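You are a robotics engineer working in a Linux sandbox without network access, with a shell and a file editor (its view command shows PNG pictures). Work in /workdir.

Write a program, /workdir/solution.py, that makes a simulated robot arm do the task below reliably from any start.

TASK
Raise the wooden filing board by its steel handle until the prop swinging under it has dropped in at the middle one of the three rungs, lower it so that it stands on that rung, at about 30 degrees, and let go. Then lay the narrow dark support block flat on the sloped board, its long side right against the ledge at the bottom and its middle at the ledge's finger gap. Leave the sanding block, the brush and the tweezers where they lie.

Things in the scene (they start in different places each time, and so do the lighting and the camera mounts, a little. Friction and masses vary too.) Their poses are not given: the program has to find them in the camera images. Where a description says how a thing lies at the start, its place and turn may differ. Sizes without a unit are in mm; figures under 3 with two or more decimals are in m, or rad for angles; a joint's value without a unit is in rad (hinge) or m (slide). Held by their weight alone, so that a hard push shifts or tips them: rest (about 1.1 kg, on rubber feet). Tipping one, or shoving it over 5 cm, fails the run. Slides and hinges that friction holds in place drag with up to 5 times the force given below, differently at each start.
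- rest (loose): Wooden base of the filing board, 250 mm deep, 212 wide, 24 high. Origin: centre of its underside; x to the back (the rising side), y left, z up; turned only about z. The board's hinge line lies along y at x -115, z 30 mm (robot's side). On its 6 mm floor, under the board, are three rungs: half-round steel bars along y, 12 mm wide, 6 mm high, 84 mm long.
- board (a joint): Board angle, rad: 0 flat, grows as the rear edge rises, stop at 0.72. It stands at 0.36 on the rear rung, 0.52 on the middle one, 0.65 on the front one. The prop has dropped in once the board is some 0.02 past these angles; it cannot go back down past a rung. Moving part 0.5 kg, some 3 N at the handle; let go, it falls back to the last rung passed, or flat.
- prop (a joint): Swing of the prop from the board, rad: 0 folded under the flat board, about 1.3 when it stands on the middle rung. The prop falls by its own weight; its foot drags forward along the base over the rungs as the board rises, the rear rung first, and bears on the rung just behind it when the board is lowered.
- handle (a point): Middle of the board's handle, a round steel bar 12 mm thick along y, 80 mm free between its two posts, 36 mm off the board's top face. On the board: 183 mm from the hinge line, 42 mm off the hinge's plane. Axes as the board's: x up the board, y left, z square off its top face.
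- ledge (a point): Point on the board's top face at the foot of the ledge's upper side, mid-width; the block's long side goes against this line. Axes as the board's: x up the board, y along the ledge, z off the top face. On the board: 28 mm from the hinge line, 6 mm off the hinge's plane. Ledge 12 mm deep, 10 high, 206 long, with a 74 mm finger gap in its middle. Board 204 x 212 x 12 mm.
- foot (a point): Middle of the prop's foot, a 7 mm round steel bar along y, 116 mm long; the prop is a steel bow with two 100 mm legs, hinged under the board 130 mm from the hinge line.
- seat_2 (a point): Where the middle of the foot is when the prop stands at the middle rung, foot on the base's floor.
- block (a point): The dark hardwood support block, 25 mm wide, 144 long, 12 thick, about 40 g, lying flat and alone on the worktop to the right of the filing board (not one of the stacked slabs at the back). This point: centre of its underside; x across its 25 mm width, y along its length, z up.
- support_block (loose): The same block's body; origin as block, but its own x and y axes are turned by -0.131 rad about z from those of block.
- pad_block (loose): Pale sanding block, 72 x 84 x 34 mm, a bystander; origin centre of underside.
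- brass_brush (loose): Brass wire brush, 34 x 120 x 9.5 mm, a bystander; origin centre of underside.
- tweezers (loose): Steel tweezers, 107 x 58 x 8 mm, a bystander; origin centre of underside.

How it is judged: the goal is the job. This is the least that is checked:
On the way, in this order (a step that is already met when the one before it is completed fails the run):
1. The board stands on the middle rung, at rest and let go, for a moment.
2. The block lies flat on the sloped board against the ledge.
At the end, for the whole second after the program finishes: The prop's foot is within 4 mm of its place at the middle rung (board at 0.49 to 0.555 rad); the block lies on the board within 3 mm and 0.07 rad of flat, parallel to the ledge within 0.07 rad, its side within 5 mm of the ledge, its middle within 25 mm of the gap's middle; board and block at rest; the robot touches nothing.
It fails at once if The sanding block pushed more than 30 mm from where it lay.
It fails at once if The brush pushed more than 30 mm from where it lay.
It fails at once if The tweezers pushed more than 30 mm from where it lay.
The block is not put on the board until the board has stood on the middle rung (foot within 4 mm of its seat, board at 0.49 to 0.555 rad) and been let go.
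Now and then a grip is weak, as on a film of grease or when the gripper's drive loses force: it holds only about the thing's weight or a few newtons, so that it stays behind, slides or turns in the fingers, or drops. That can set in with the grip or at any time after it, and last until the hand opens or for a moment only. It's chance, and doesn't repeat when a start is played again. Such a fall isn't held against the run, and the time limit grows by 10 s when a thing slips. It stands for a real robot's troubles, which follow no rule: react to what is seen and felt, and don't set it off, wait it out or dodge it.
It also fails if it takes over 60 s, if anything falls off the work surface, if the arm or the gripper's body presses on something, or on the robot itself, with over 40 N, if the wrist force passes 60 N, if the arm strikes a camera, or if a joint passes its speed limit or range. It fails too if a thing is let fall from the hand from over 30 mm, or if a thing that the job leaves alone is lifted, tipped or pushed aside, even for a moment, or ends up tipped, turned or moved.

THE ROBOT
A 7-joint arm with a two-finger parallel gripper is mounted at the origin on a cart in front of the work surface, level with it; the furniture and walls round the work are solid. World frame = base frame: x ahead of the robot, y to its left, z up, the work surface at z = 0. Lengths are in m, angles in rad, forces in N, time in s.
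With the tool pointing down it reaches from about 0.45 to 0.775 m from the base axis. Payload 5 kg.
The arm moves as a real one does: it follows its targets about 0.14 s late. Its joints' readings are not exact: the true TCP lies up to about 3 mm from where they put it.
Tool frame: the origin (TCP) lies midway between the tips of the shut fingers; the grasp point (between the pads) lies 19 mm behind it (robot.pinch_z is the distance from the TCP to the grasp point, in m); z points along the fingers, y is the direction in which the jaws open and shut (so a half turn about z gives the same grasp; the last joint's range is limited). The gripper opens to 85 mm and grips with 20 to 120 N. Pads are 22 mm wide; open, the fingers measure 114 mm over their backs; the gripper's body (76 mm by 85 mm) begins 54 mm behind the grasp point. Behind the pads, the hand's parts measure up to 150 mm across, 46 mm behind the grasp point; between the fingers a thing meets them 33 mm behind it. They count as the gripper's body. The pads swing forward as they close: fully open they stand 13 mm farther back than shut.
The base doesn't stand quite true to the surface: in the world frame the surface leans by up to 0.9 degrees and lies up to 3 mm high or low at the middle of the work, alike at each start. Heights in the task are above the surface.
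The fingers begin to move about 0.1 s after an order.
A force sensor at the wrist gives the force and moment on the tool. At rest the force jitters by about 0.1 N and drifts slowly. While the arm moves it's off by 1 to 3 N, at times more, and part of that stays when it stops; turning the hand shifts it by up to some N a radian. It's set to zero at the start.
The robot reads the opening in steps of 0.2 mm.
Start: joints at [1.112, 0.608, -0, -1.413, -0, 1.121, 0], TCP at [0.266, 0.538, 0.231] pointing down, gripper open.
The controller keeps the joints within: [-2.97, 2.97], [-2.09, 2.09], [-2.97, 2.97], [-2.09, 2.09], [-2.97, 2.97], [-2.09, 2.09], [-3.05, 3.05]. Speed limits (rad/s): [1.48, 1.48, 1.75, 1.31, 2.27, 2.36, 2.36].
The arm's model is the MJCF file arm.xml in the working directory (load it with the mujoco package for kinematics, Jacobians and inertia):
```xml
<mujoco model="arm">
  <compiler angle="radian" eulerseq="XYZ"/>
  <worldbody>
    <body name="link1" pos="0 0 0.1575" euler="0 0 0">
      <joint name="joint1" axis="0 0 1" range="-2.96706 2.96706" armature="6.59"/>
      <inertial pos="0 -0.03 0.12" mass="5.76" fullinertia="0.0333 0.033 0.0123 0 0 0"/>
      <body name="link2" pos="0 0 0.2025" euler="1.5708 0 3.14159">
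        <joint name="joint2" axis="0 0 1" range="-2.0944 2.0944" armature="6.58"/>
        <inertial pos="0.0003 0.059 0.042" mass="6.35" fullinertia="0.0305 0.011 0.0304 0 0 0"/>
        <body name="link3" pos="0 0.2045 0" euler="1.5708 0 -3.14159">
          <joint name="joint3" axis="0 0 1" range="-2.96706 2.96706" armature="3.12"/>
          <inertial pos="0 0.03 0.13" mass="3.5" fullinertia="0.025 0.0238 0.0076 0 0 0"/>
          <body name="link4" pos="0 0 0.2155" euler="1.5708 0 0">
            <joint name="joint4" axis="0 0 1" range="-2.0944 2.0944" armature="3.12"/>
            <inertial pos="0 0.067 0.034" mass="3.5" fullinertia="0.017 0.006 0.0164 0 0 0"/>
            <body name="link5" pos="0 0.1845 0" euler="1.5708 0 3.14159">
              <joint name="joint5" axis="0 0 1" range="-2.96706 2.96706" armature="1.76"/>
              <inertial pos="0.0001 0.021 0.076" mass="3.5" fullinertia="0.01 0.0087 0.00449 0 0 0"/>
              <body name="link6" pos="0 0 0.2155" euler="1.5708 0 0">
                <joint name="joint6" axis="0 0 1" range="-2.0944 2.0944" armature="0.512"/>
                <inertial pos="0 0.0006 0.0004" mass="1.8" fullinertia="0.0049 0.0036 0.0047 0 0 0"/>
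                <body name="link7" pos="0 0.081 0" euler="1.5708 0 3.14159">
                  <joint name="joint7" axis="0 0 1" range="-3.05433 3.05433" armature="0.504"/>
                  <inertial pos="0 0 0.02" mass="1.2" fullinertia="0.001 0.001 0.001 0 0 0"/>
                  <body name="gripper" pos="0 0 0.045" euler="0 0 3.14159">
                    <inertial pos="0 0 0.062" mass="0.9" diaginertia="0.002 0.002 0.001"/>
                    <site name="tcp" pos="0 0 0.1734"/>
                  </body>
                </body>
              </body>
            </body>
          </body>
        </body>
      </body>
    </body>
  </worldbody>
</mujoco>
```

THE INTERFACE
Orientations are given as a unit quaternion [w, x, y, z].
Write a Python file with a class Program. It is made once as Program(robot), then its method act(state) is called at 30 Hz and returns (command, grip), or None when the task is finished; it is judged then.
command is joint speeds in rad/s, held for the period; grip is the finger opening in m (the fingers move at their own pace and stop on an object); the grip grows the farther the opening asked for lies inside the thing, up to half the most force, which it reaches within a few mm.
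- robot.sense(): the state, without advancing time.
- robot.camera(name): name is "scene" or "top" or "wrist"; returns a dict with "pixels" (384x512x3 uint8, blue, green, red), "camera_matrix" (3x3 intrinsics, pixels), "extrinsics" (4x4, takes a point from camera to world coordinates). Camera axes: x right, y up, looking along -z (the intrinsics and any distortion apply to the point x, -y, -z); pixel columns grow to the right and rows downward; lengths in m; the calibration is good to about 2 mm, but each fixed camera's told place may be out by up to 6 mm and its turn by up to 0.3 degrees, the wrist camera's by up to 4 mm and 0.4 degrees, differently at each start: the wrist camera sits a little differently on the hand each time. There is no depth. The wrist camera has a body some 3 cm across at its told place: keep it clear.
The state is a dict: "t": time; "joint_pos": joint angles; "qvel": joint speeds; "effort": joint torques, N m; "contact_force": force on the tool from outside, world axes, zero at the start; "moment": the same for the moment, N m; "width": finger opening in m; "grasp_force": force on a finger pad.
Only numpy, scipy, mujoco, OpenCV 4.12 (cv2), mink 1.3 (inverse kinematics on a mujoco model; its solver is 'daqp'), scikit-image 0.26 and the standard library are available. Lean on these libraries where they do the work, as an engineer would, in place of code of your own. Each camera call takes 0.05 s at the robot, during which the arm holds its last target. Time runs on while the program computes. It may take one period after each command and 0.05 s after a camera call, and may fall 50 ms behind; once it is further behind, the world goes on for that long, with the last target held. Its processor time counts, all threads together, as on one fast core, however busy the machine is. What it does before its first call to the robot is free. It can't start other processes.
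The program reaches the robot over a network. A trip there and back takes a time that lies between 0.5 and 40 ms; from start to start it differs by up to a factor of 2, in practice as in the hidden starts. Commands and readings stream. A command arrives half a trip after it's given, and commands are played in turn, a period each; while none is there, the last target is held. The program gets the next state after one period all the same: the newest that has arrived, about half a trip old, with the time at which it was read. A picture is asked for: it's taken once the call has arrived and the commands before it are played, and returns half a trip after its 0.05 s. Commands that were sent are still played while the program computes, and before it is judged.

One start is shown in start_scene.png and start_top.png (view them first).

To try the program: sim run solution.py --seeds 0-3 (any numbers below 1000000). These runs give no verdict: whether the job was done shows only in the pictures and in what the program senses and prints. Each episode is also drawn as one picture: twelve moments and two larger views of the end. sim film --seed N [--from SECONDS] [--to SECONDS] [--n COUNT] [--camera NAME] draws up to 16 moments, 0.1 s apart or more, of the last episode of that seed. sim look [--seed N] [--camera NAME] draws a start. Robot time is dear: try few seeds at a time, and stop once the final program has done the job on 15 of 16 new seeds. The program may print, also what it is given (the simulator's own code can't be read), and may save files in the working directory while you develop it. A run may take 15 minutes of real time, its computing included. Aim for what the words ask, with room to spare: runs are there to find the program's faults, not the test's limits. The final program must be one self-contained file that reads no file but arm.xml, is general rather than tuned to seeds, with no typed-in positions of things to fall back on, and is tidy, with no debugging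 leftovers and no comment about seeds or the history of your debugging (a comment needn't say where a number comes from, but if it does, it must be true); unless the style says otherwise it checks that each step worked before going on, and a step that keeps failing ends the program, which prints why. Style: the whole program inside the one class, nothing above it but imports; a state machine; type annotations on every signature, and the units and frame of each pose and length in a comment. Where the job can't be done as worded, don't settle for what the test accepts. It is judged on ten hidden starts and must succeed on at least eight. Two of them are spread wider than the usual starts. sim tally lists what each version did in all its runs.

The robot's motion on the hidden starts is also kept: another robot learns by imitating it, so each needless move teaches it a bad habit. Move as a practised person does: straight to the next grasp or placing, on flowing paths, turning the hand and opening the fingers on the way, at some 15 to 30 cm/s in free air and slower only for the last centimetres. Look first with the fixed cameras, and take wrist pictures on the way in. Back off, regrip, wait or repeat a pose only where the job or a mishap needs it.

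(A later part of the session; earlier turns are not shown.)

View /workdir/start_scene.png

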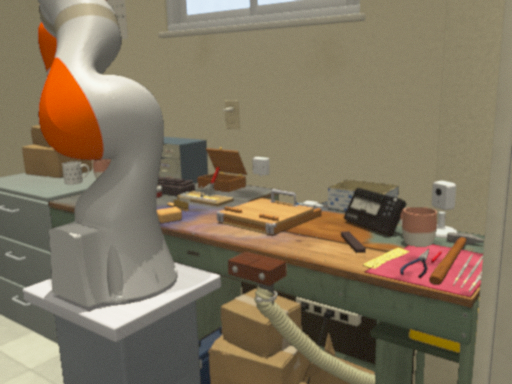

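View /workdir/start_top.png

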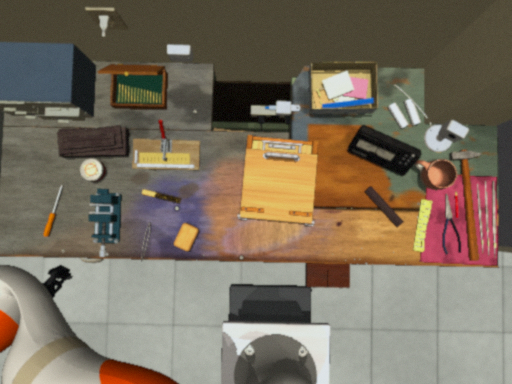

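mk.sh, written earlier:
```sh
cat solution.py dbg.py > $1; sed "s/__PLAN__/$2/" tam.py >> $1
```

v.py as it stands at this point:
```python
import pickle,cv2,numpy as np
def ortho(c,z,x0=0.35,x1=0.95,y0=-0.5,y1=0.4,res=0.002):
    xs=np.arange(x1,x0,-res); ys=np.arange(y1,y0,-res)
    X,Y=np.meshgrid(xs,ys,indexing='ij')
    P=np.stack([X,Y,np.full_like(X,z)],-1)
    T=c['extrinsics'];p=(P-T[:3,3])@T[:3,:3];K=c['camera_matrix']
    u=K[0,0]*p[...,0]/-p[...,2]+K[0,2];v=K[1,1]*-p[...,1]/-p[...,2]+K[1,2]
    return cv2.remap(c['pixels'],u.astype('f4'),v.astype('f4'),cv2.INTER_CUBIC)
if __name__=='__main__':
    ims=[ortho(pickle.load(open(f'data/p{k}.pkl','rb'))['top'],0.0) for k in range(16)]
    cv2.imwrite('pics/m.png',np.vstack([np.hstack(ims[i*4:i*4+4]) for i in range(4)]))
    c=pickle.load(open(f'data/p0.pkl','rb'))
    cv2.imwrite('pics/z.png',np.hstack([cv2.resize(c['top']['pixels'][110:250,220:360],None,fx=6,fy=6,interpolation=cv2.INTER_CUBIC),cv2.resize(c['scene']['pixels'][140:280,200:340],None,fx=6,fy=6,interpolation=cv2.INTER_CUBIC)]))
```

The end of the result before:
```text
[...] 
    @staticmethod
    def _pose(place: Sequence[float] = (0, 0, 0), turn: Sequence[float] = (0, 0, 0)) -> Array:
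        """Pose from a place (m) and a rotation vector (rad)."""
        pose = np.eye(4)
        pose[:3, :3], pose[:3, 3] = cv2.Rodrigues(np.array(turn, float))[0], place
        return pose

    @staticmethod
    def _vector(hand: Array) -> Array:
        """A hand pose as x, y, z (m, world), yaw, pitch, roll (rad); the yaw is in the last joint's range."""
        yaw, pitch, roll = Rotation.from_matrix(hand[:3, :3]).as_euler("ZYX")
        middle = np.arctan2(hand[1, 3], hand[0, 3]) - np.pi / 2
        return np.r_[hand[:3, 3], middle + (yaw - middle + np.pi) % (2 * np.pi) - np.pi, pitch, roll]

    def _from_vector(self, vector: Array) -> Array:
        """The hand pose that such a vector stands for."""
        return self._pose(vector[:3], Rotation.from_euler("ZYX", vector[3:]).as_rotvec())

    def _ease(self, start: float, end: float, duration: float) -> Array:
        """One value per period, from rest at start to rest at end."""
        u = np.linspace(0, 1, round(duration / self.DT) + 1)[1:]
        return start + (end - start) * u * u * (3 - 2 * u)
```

```bash
cd /workdir; sh mk.sh t1.py "[('_raise_board',0.7,0.03,0.2),('_carry_block',1.25,0.029,0.15)]"; sim run t1.py --seeds 10; sim run solution.py --seeds 100-107
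```

```text
seed 10: ran (26.5 s, 0.17 s of it while the program computed)
  peaks (forces smoothed over 0.04 s; joint_speed as a share of its limit): {'wrist_N': 10.82, 'joint_speed': 0.85}
  printed:
    tamper 4.73 [608.355, 41.89, 93.058, -0.145, 0.04, 0.002]
    5.1 s: the handle slipped out of the fingers
    5.9 s: the board stands at only 0.00 rad
    tamper 15.0 [499.986, -88.295, 133.473, -0.344, -0.088, 0.006]
    15.6 s: the block slipped out of the fingers
    Done: the board stands on the middle rung and the block lies against the ledge.
    block on board [40.493, 16.873, 6.001, -0.0, 0.0, 0.0] {'survey': 1, 'take_handle': 2, 'raise_board': 2, 'check_board': 2, 'take_block': 2, 'carry_block': 2, 'find_block': 1, 'lay_block': 1, 'check_block': 1}
    peaks {'_take_handle': 6, '_raise_board': 12, '_check_board': 5, '_take_block': 13, '_carry_block': 11, '_find_block': 3, '_lay_block': 9, '_check_block': 9, '_wait': 0, 'end': 1} minq [('board', 0.12), ('block', 0.33)]
    log 444_068
seed 10 drawn, picture: /workdir/pics/film_45_10.png
1 run
seed 100: ran (17.65 s, 0.07 s of it while the program computed)
  peaks (forces smoothed over 0.04 s; joint_speed as a share of its limit): {'wrist_N': 14.4, 'joint_speed': 0.65}
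  printed:
    Done: the board stands on the middle rung and the block lies against the ledge.
seed 101: ran (17.23 s, 0.07 s of it while the program computed)
  peaks (forces smoothed over 0.04 s; joint_speed as a share of its limit): {'wrist_N': 18.81, 'joint_speed': 0.68}
  printed:
    Done: the board stands on the middle rung and the block lies against the ledge.
seed 102: ran (16.6 s, 0.07 s of it while the program computed)
  peaks (forces smoothed over 0.04 s; joint_speed as a share of its limit): {'wrist_N': 13.21, 'joint_speed': 0.68}
  printed:
    Done: the board stands on the middle rung and the block lies against the ledge.
seed 103: ran (16.98 s, 0.08 s of it while the program computed)
  peaks (forces smoothed over 0.04 s; joint_speed as a share of its limit): {'wrist_N': 14.9, 'joint_speed': 0.71}
  printed:
    Done: the board stands on the middle rung and the block lies against the ledge.
seed 104: ran (16.42 s, 0.09 s of it while the program computed)
  peaks (forces smoothed over 0.04 s; joint_speed as a share of its limit): {'wrist_N': 14.27, 'joint_speed': 0.62}
  printed:
    Done: the board stands on the middle rung and the block lies against the ledge.
seed 105: ran (17.78 s, 0.07 s of it while the program computed)
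  peaks (forces smoothed over 0.04 s; joint_speed as a share of its limit): {'wrist_N': 11.37, 'joint_speed': 0.72}
  printed:
    Done: the board stands on the middle rung and the block lies against the ledge.
seed 106: ran (18.13 s, 0.12 s of it while the program computed)
  peaks (forces smoothed over 0.04 s; joint_speed as a share of its limit): {'wrist_N': 16.29, 'joint_speed': 0.72}
  printed:
    Done: the board stands on the middle rung and the block lies against the ledge.
seed 107: ran (17.07 s, 0.08 s of it while the program computed)
  peaks (forces smoothed over 0.04 s; joint_speed as a share of its limit): {'wrist_N': 13.31, 'joint_speed': 0.85}
  printed:
    Done: the board stands on the middle rung and the block lies against the ledge.
seed 100 drawn, picture: /workdir/pics/film_53_100.png
seed 101 drawn, picture: /workdir/pics/film_53_101.png
seed 102 drawn, picture: /workdir/pics/film_53_102.png
seed 103 drawn, picture: /workdir/pics/film_53_103.png
seed 104 drawn, picture: /workdir/pics/film_53_104.png
seed 105 drawn, picture: /workdir/pics/film_53_105.png
seed 106 drawn, picture: /workdir/pics/film_53_106.png
seed 107 drawn, picture: /workdir/pics/film_53_107.png
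8 run
```

```bash
cd /workdir; sim run solution.py --seeds 108-115 | grep -v drawn; python3 - <<'E'
import cv2,glob,numpy as np
ims=[]
for s in range(100,116):
    im=cv2.imread(glob.glob(f'pics/film_*_{s}.png')[0]);w=cv2.resize(im[675:,:600],(300,225),interpolation=cv2.INTER_AREA)
    sc=cv2.resize(im[450+85:450+150,900+110:900+190],(200,162),interpolation=cv2.INTER_CUBIC);sc=np.vstack([sc,np.zeros((63,200,3),'u1')]);cv2.putText(sc,str(s),(10,205),0,.8,(255,255,255))
    ims.append(np.hstack([w,sc]))
cv2.imwrite('pics/m.png',np.vstack([np.hstack(ims[i:i+4]) for i in range(0,16,4)]))
E
sim tally | tail -3
```

View /workdir/pics/m.png

```text
seed 108: ran (17.32 s, 0.05 s of it while the program computed)
  peaks (forces smoothed over 0.04 s; joint_speed as a share of its limit): {'wrist_N': 13.89, 'joint_speed': 0.66}
  printed:
    Done: the board stands on the middle rung and the block lies against the ledge.
seed 109: ran (17.54 s, 0.06 s of it while the program computed)
  peaks (forces smoothed over 0.04 s; joint_speed as a share of its limit): {'wrist_N': 13.93, 'joint_speed': 0.67}
  printed:
    Done: the board stands on the middle rung and the block lies against the ledge.
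seed 110: ran (16.88 s, 0.05 s of it while the program computed)
  peaks (forces smoothed over 0.04 s; joint_speed as a share of its limit): {'wrist_N': 14.57, 'joint_speed': 0.7}
  printed:
    Done: the board stands on the middle rung and the block lies against the ledge.
seed 111: ran (17.2 s, 0.06 s of it while the program computed)
  peaks (forces smoothed over 0.04 s; joint_speed as a share of its limit): {'wrist_N': 16.38, 'joint_speed': 0.74}
  printed:
    Done: the board stands on the middle rung and the block lies against the ledge.
seed 112: ran (23.54 s, 0.05 s of it while the program computed)
  peaks (forces smoothed over 0.04 s; joint_speed as a share of its limit): {'wrist_N': 14.17, 'joint_speed': 0.65}
  printed:
    10.7 s: the block slipped out of the fingers
    13.9 s: the block slipped out of the fingers
    Done: the board stands on the middle rung and the block lies against the ledge.
seed 113: ran (16.14 s, 0.06 s of it while the program computed)
  peaks (forces smoothed over 0.04 s; joint_speed as a share of its limit): {'wrist_N': 13.97, 'joint_speed': 0.65}
  printed:
    Done: the board stands on the middle rung and the block lies against the ledge.
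seed 114: ran (16.82 s, 0.05 s of it while the program computed)
  peaks (forces smoothed over 0.04 s; joint_speed as a share of its limit): {'wrist_N': 14.07, 'joint_speed': 0.68}
  printed:
    Done: the board stands on the middle rung and the block lies against the ledge.
seed 115: ran (17.64 s, 0.06 s of it while the program computed)
  peaks (forces smoothed over 0.04 s; joint_speed as a share of its limit): {'wrist_N': 12.37, 'joint_speed': 0.66}
  printed:
    Done: the board stands on the middle rung and the block lies against the ledge.
8 run
version 13, t.py: 4 runs, on seeds 15,17-19; peak wrist force 18 N, highest fall 0 mm, largest shift of a thing to be left alone 0 mm
version 14, t1.py: 1 runs, on seeds 10; peak wrist force 11 N, highest fall 35 mm, largest shift of a thing to be left alone 0 mm
version 15, solution.py as it stands: 16 runs, on seeds 100-115; peak wrist force 19 N, highest fall 1 mm, largest shift of a thing to be left alone 0 mm
```

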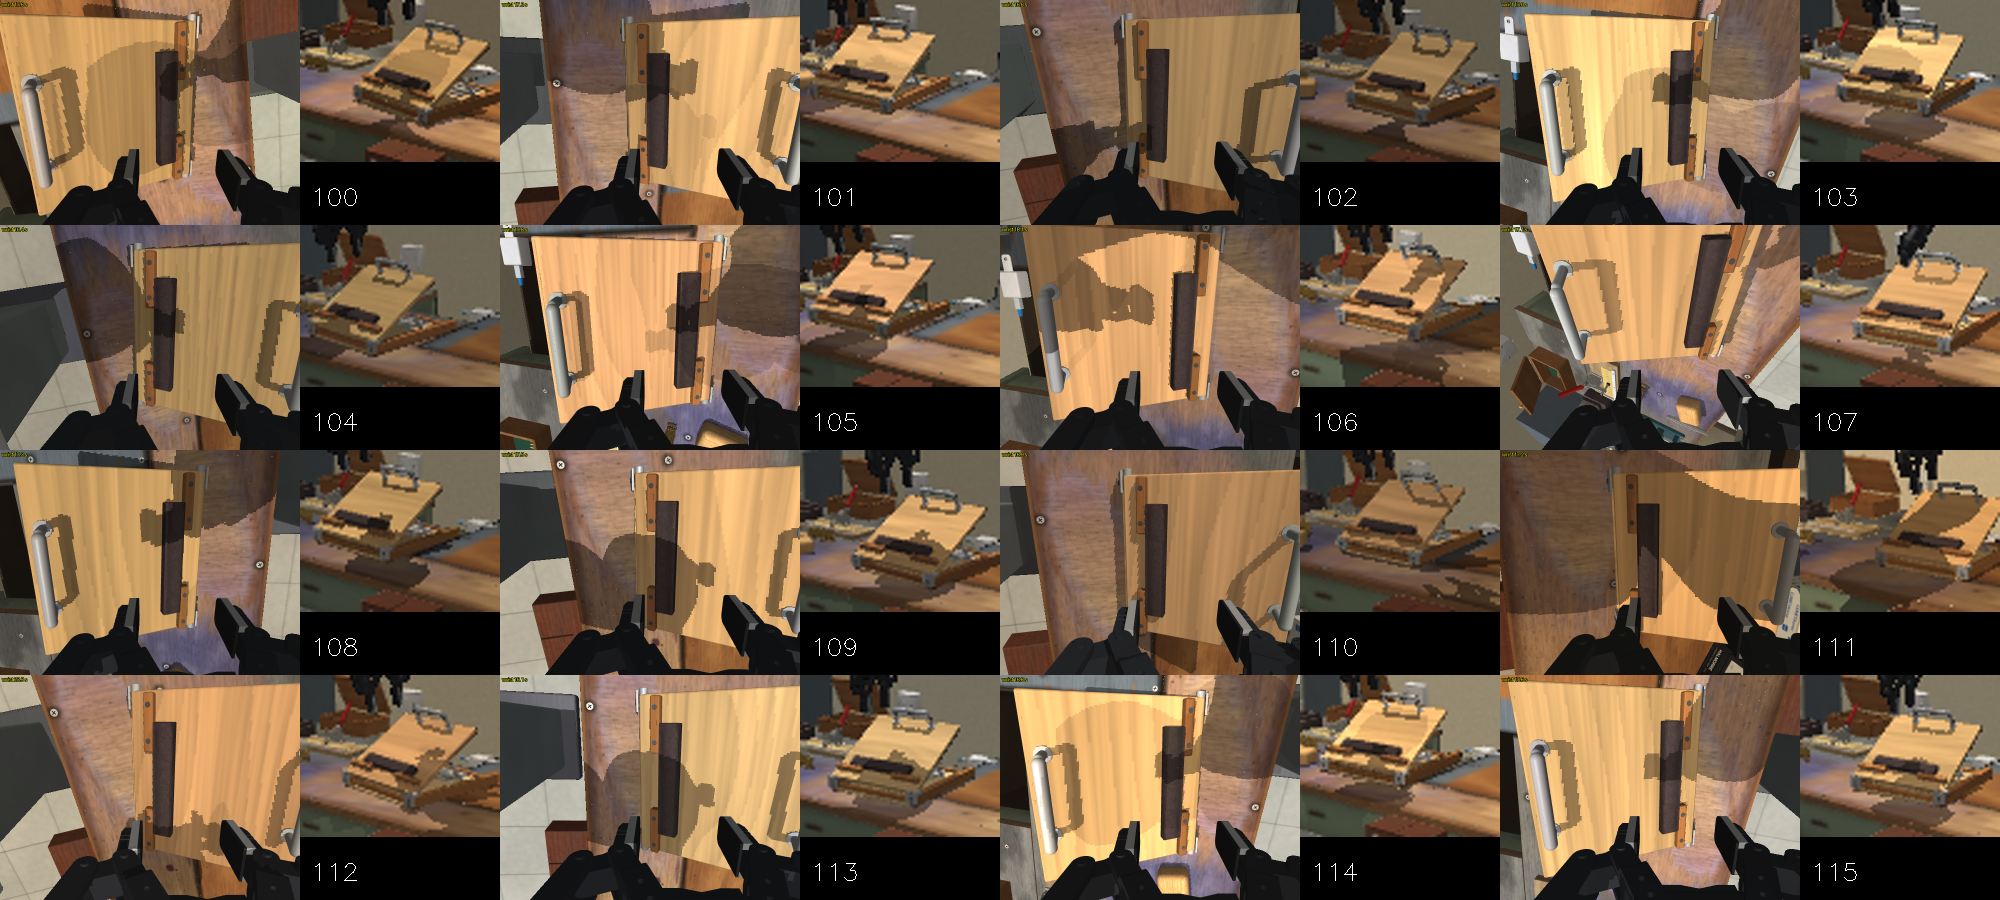

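```bash
cd /workdir; sim film --seed 112 --from 9.7 --to 17.2 --n 16 --camera wrist; cp $(ls -t pics/part_*_112.png | head -1) pics/a.png; cp pics/film_53_107.png pics/b.png; grep -nE "seed|debug|pickle|open\(" solution.py
```

View /workdir/pics/a.png

View /workdir/pics/b.png

```text
picture: /workdir/pics/part_2_112.png
161:            yield from self._open(self.OPEN)
190:        yield from self._open(self.OPEN)
484:    def _open(self, opening: float) -> Motion:
```

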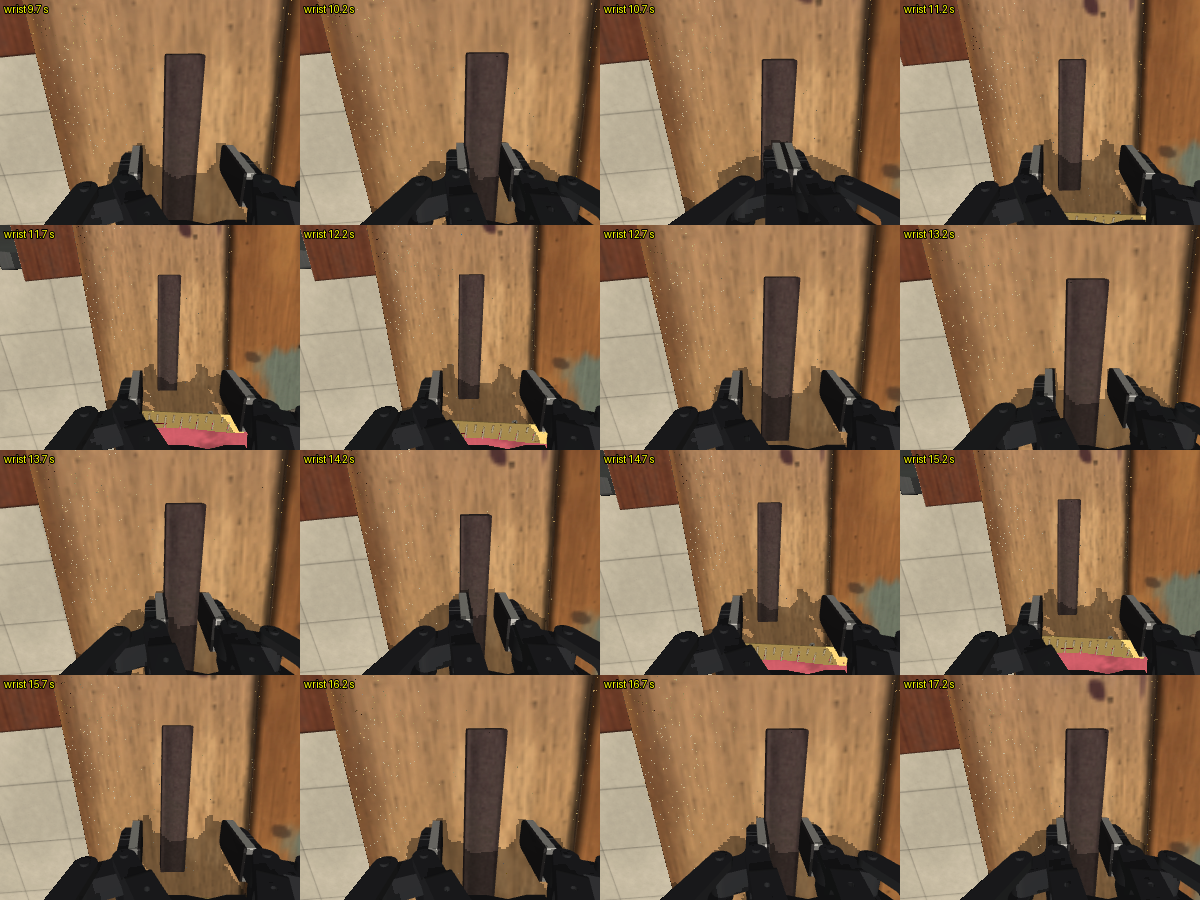

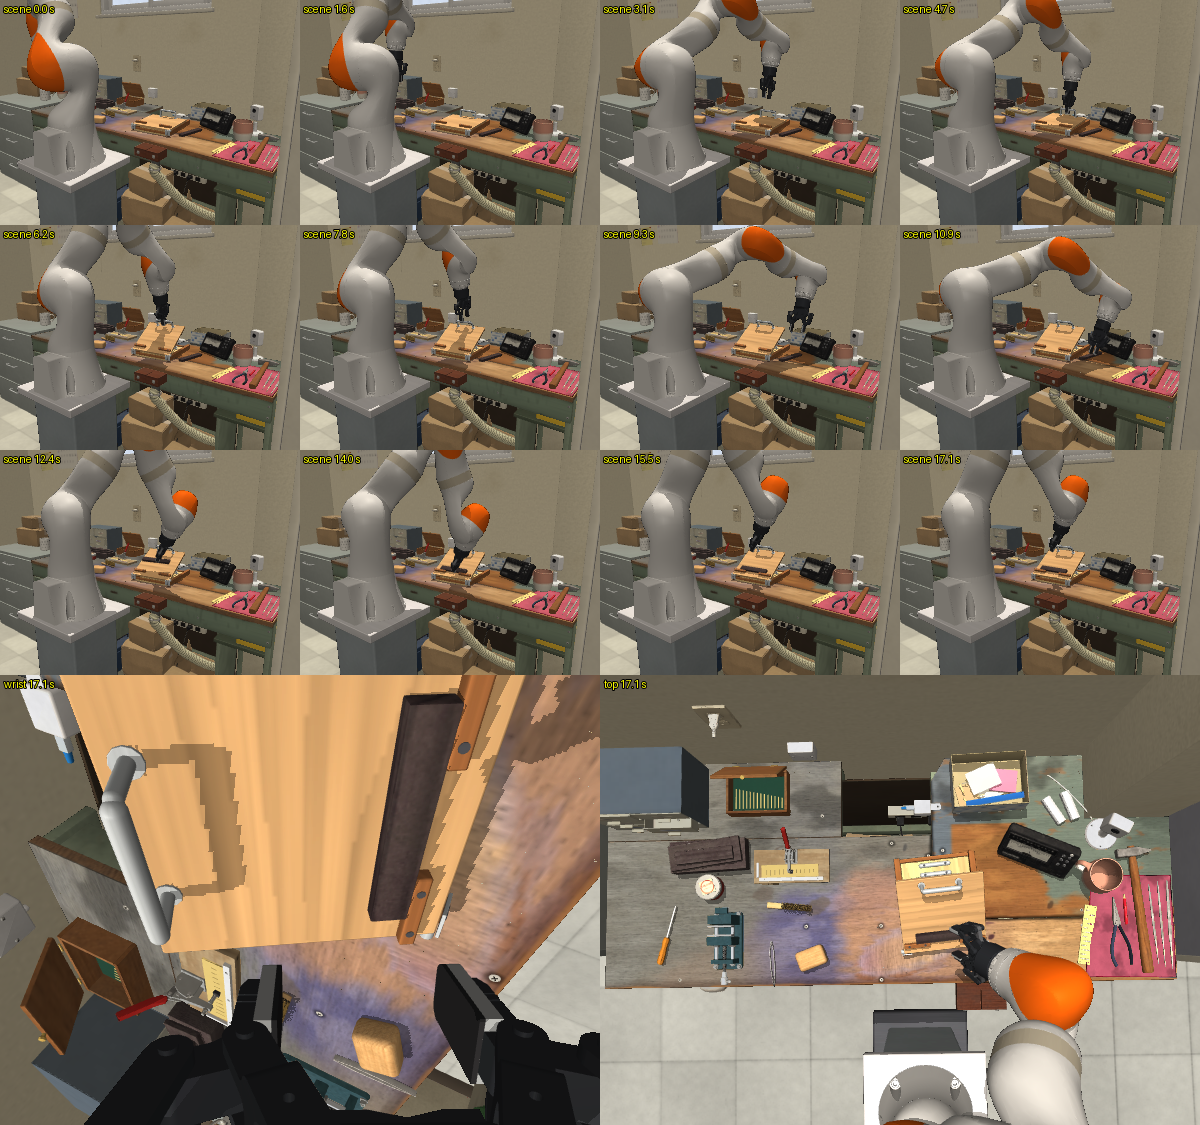

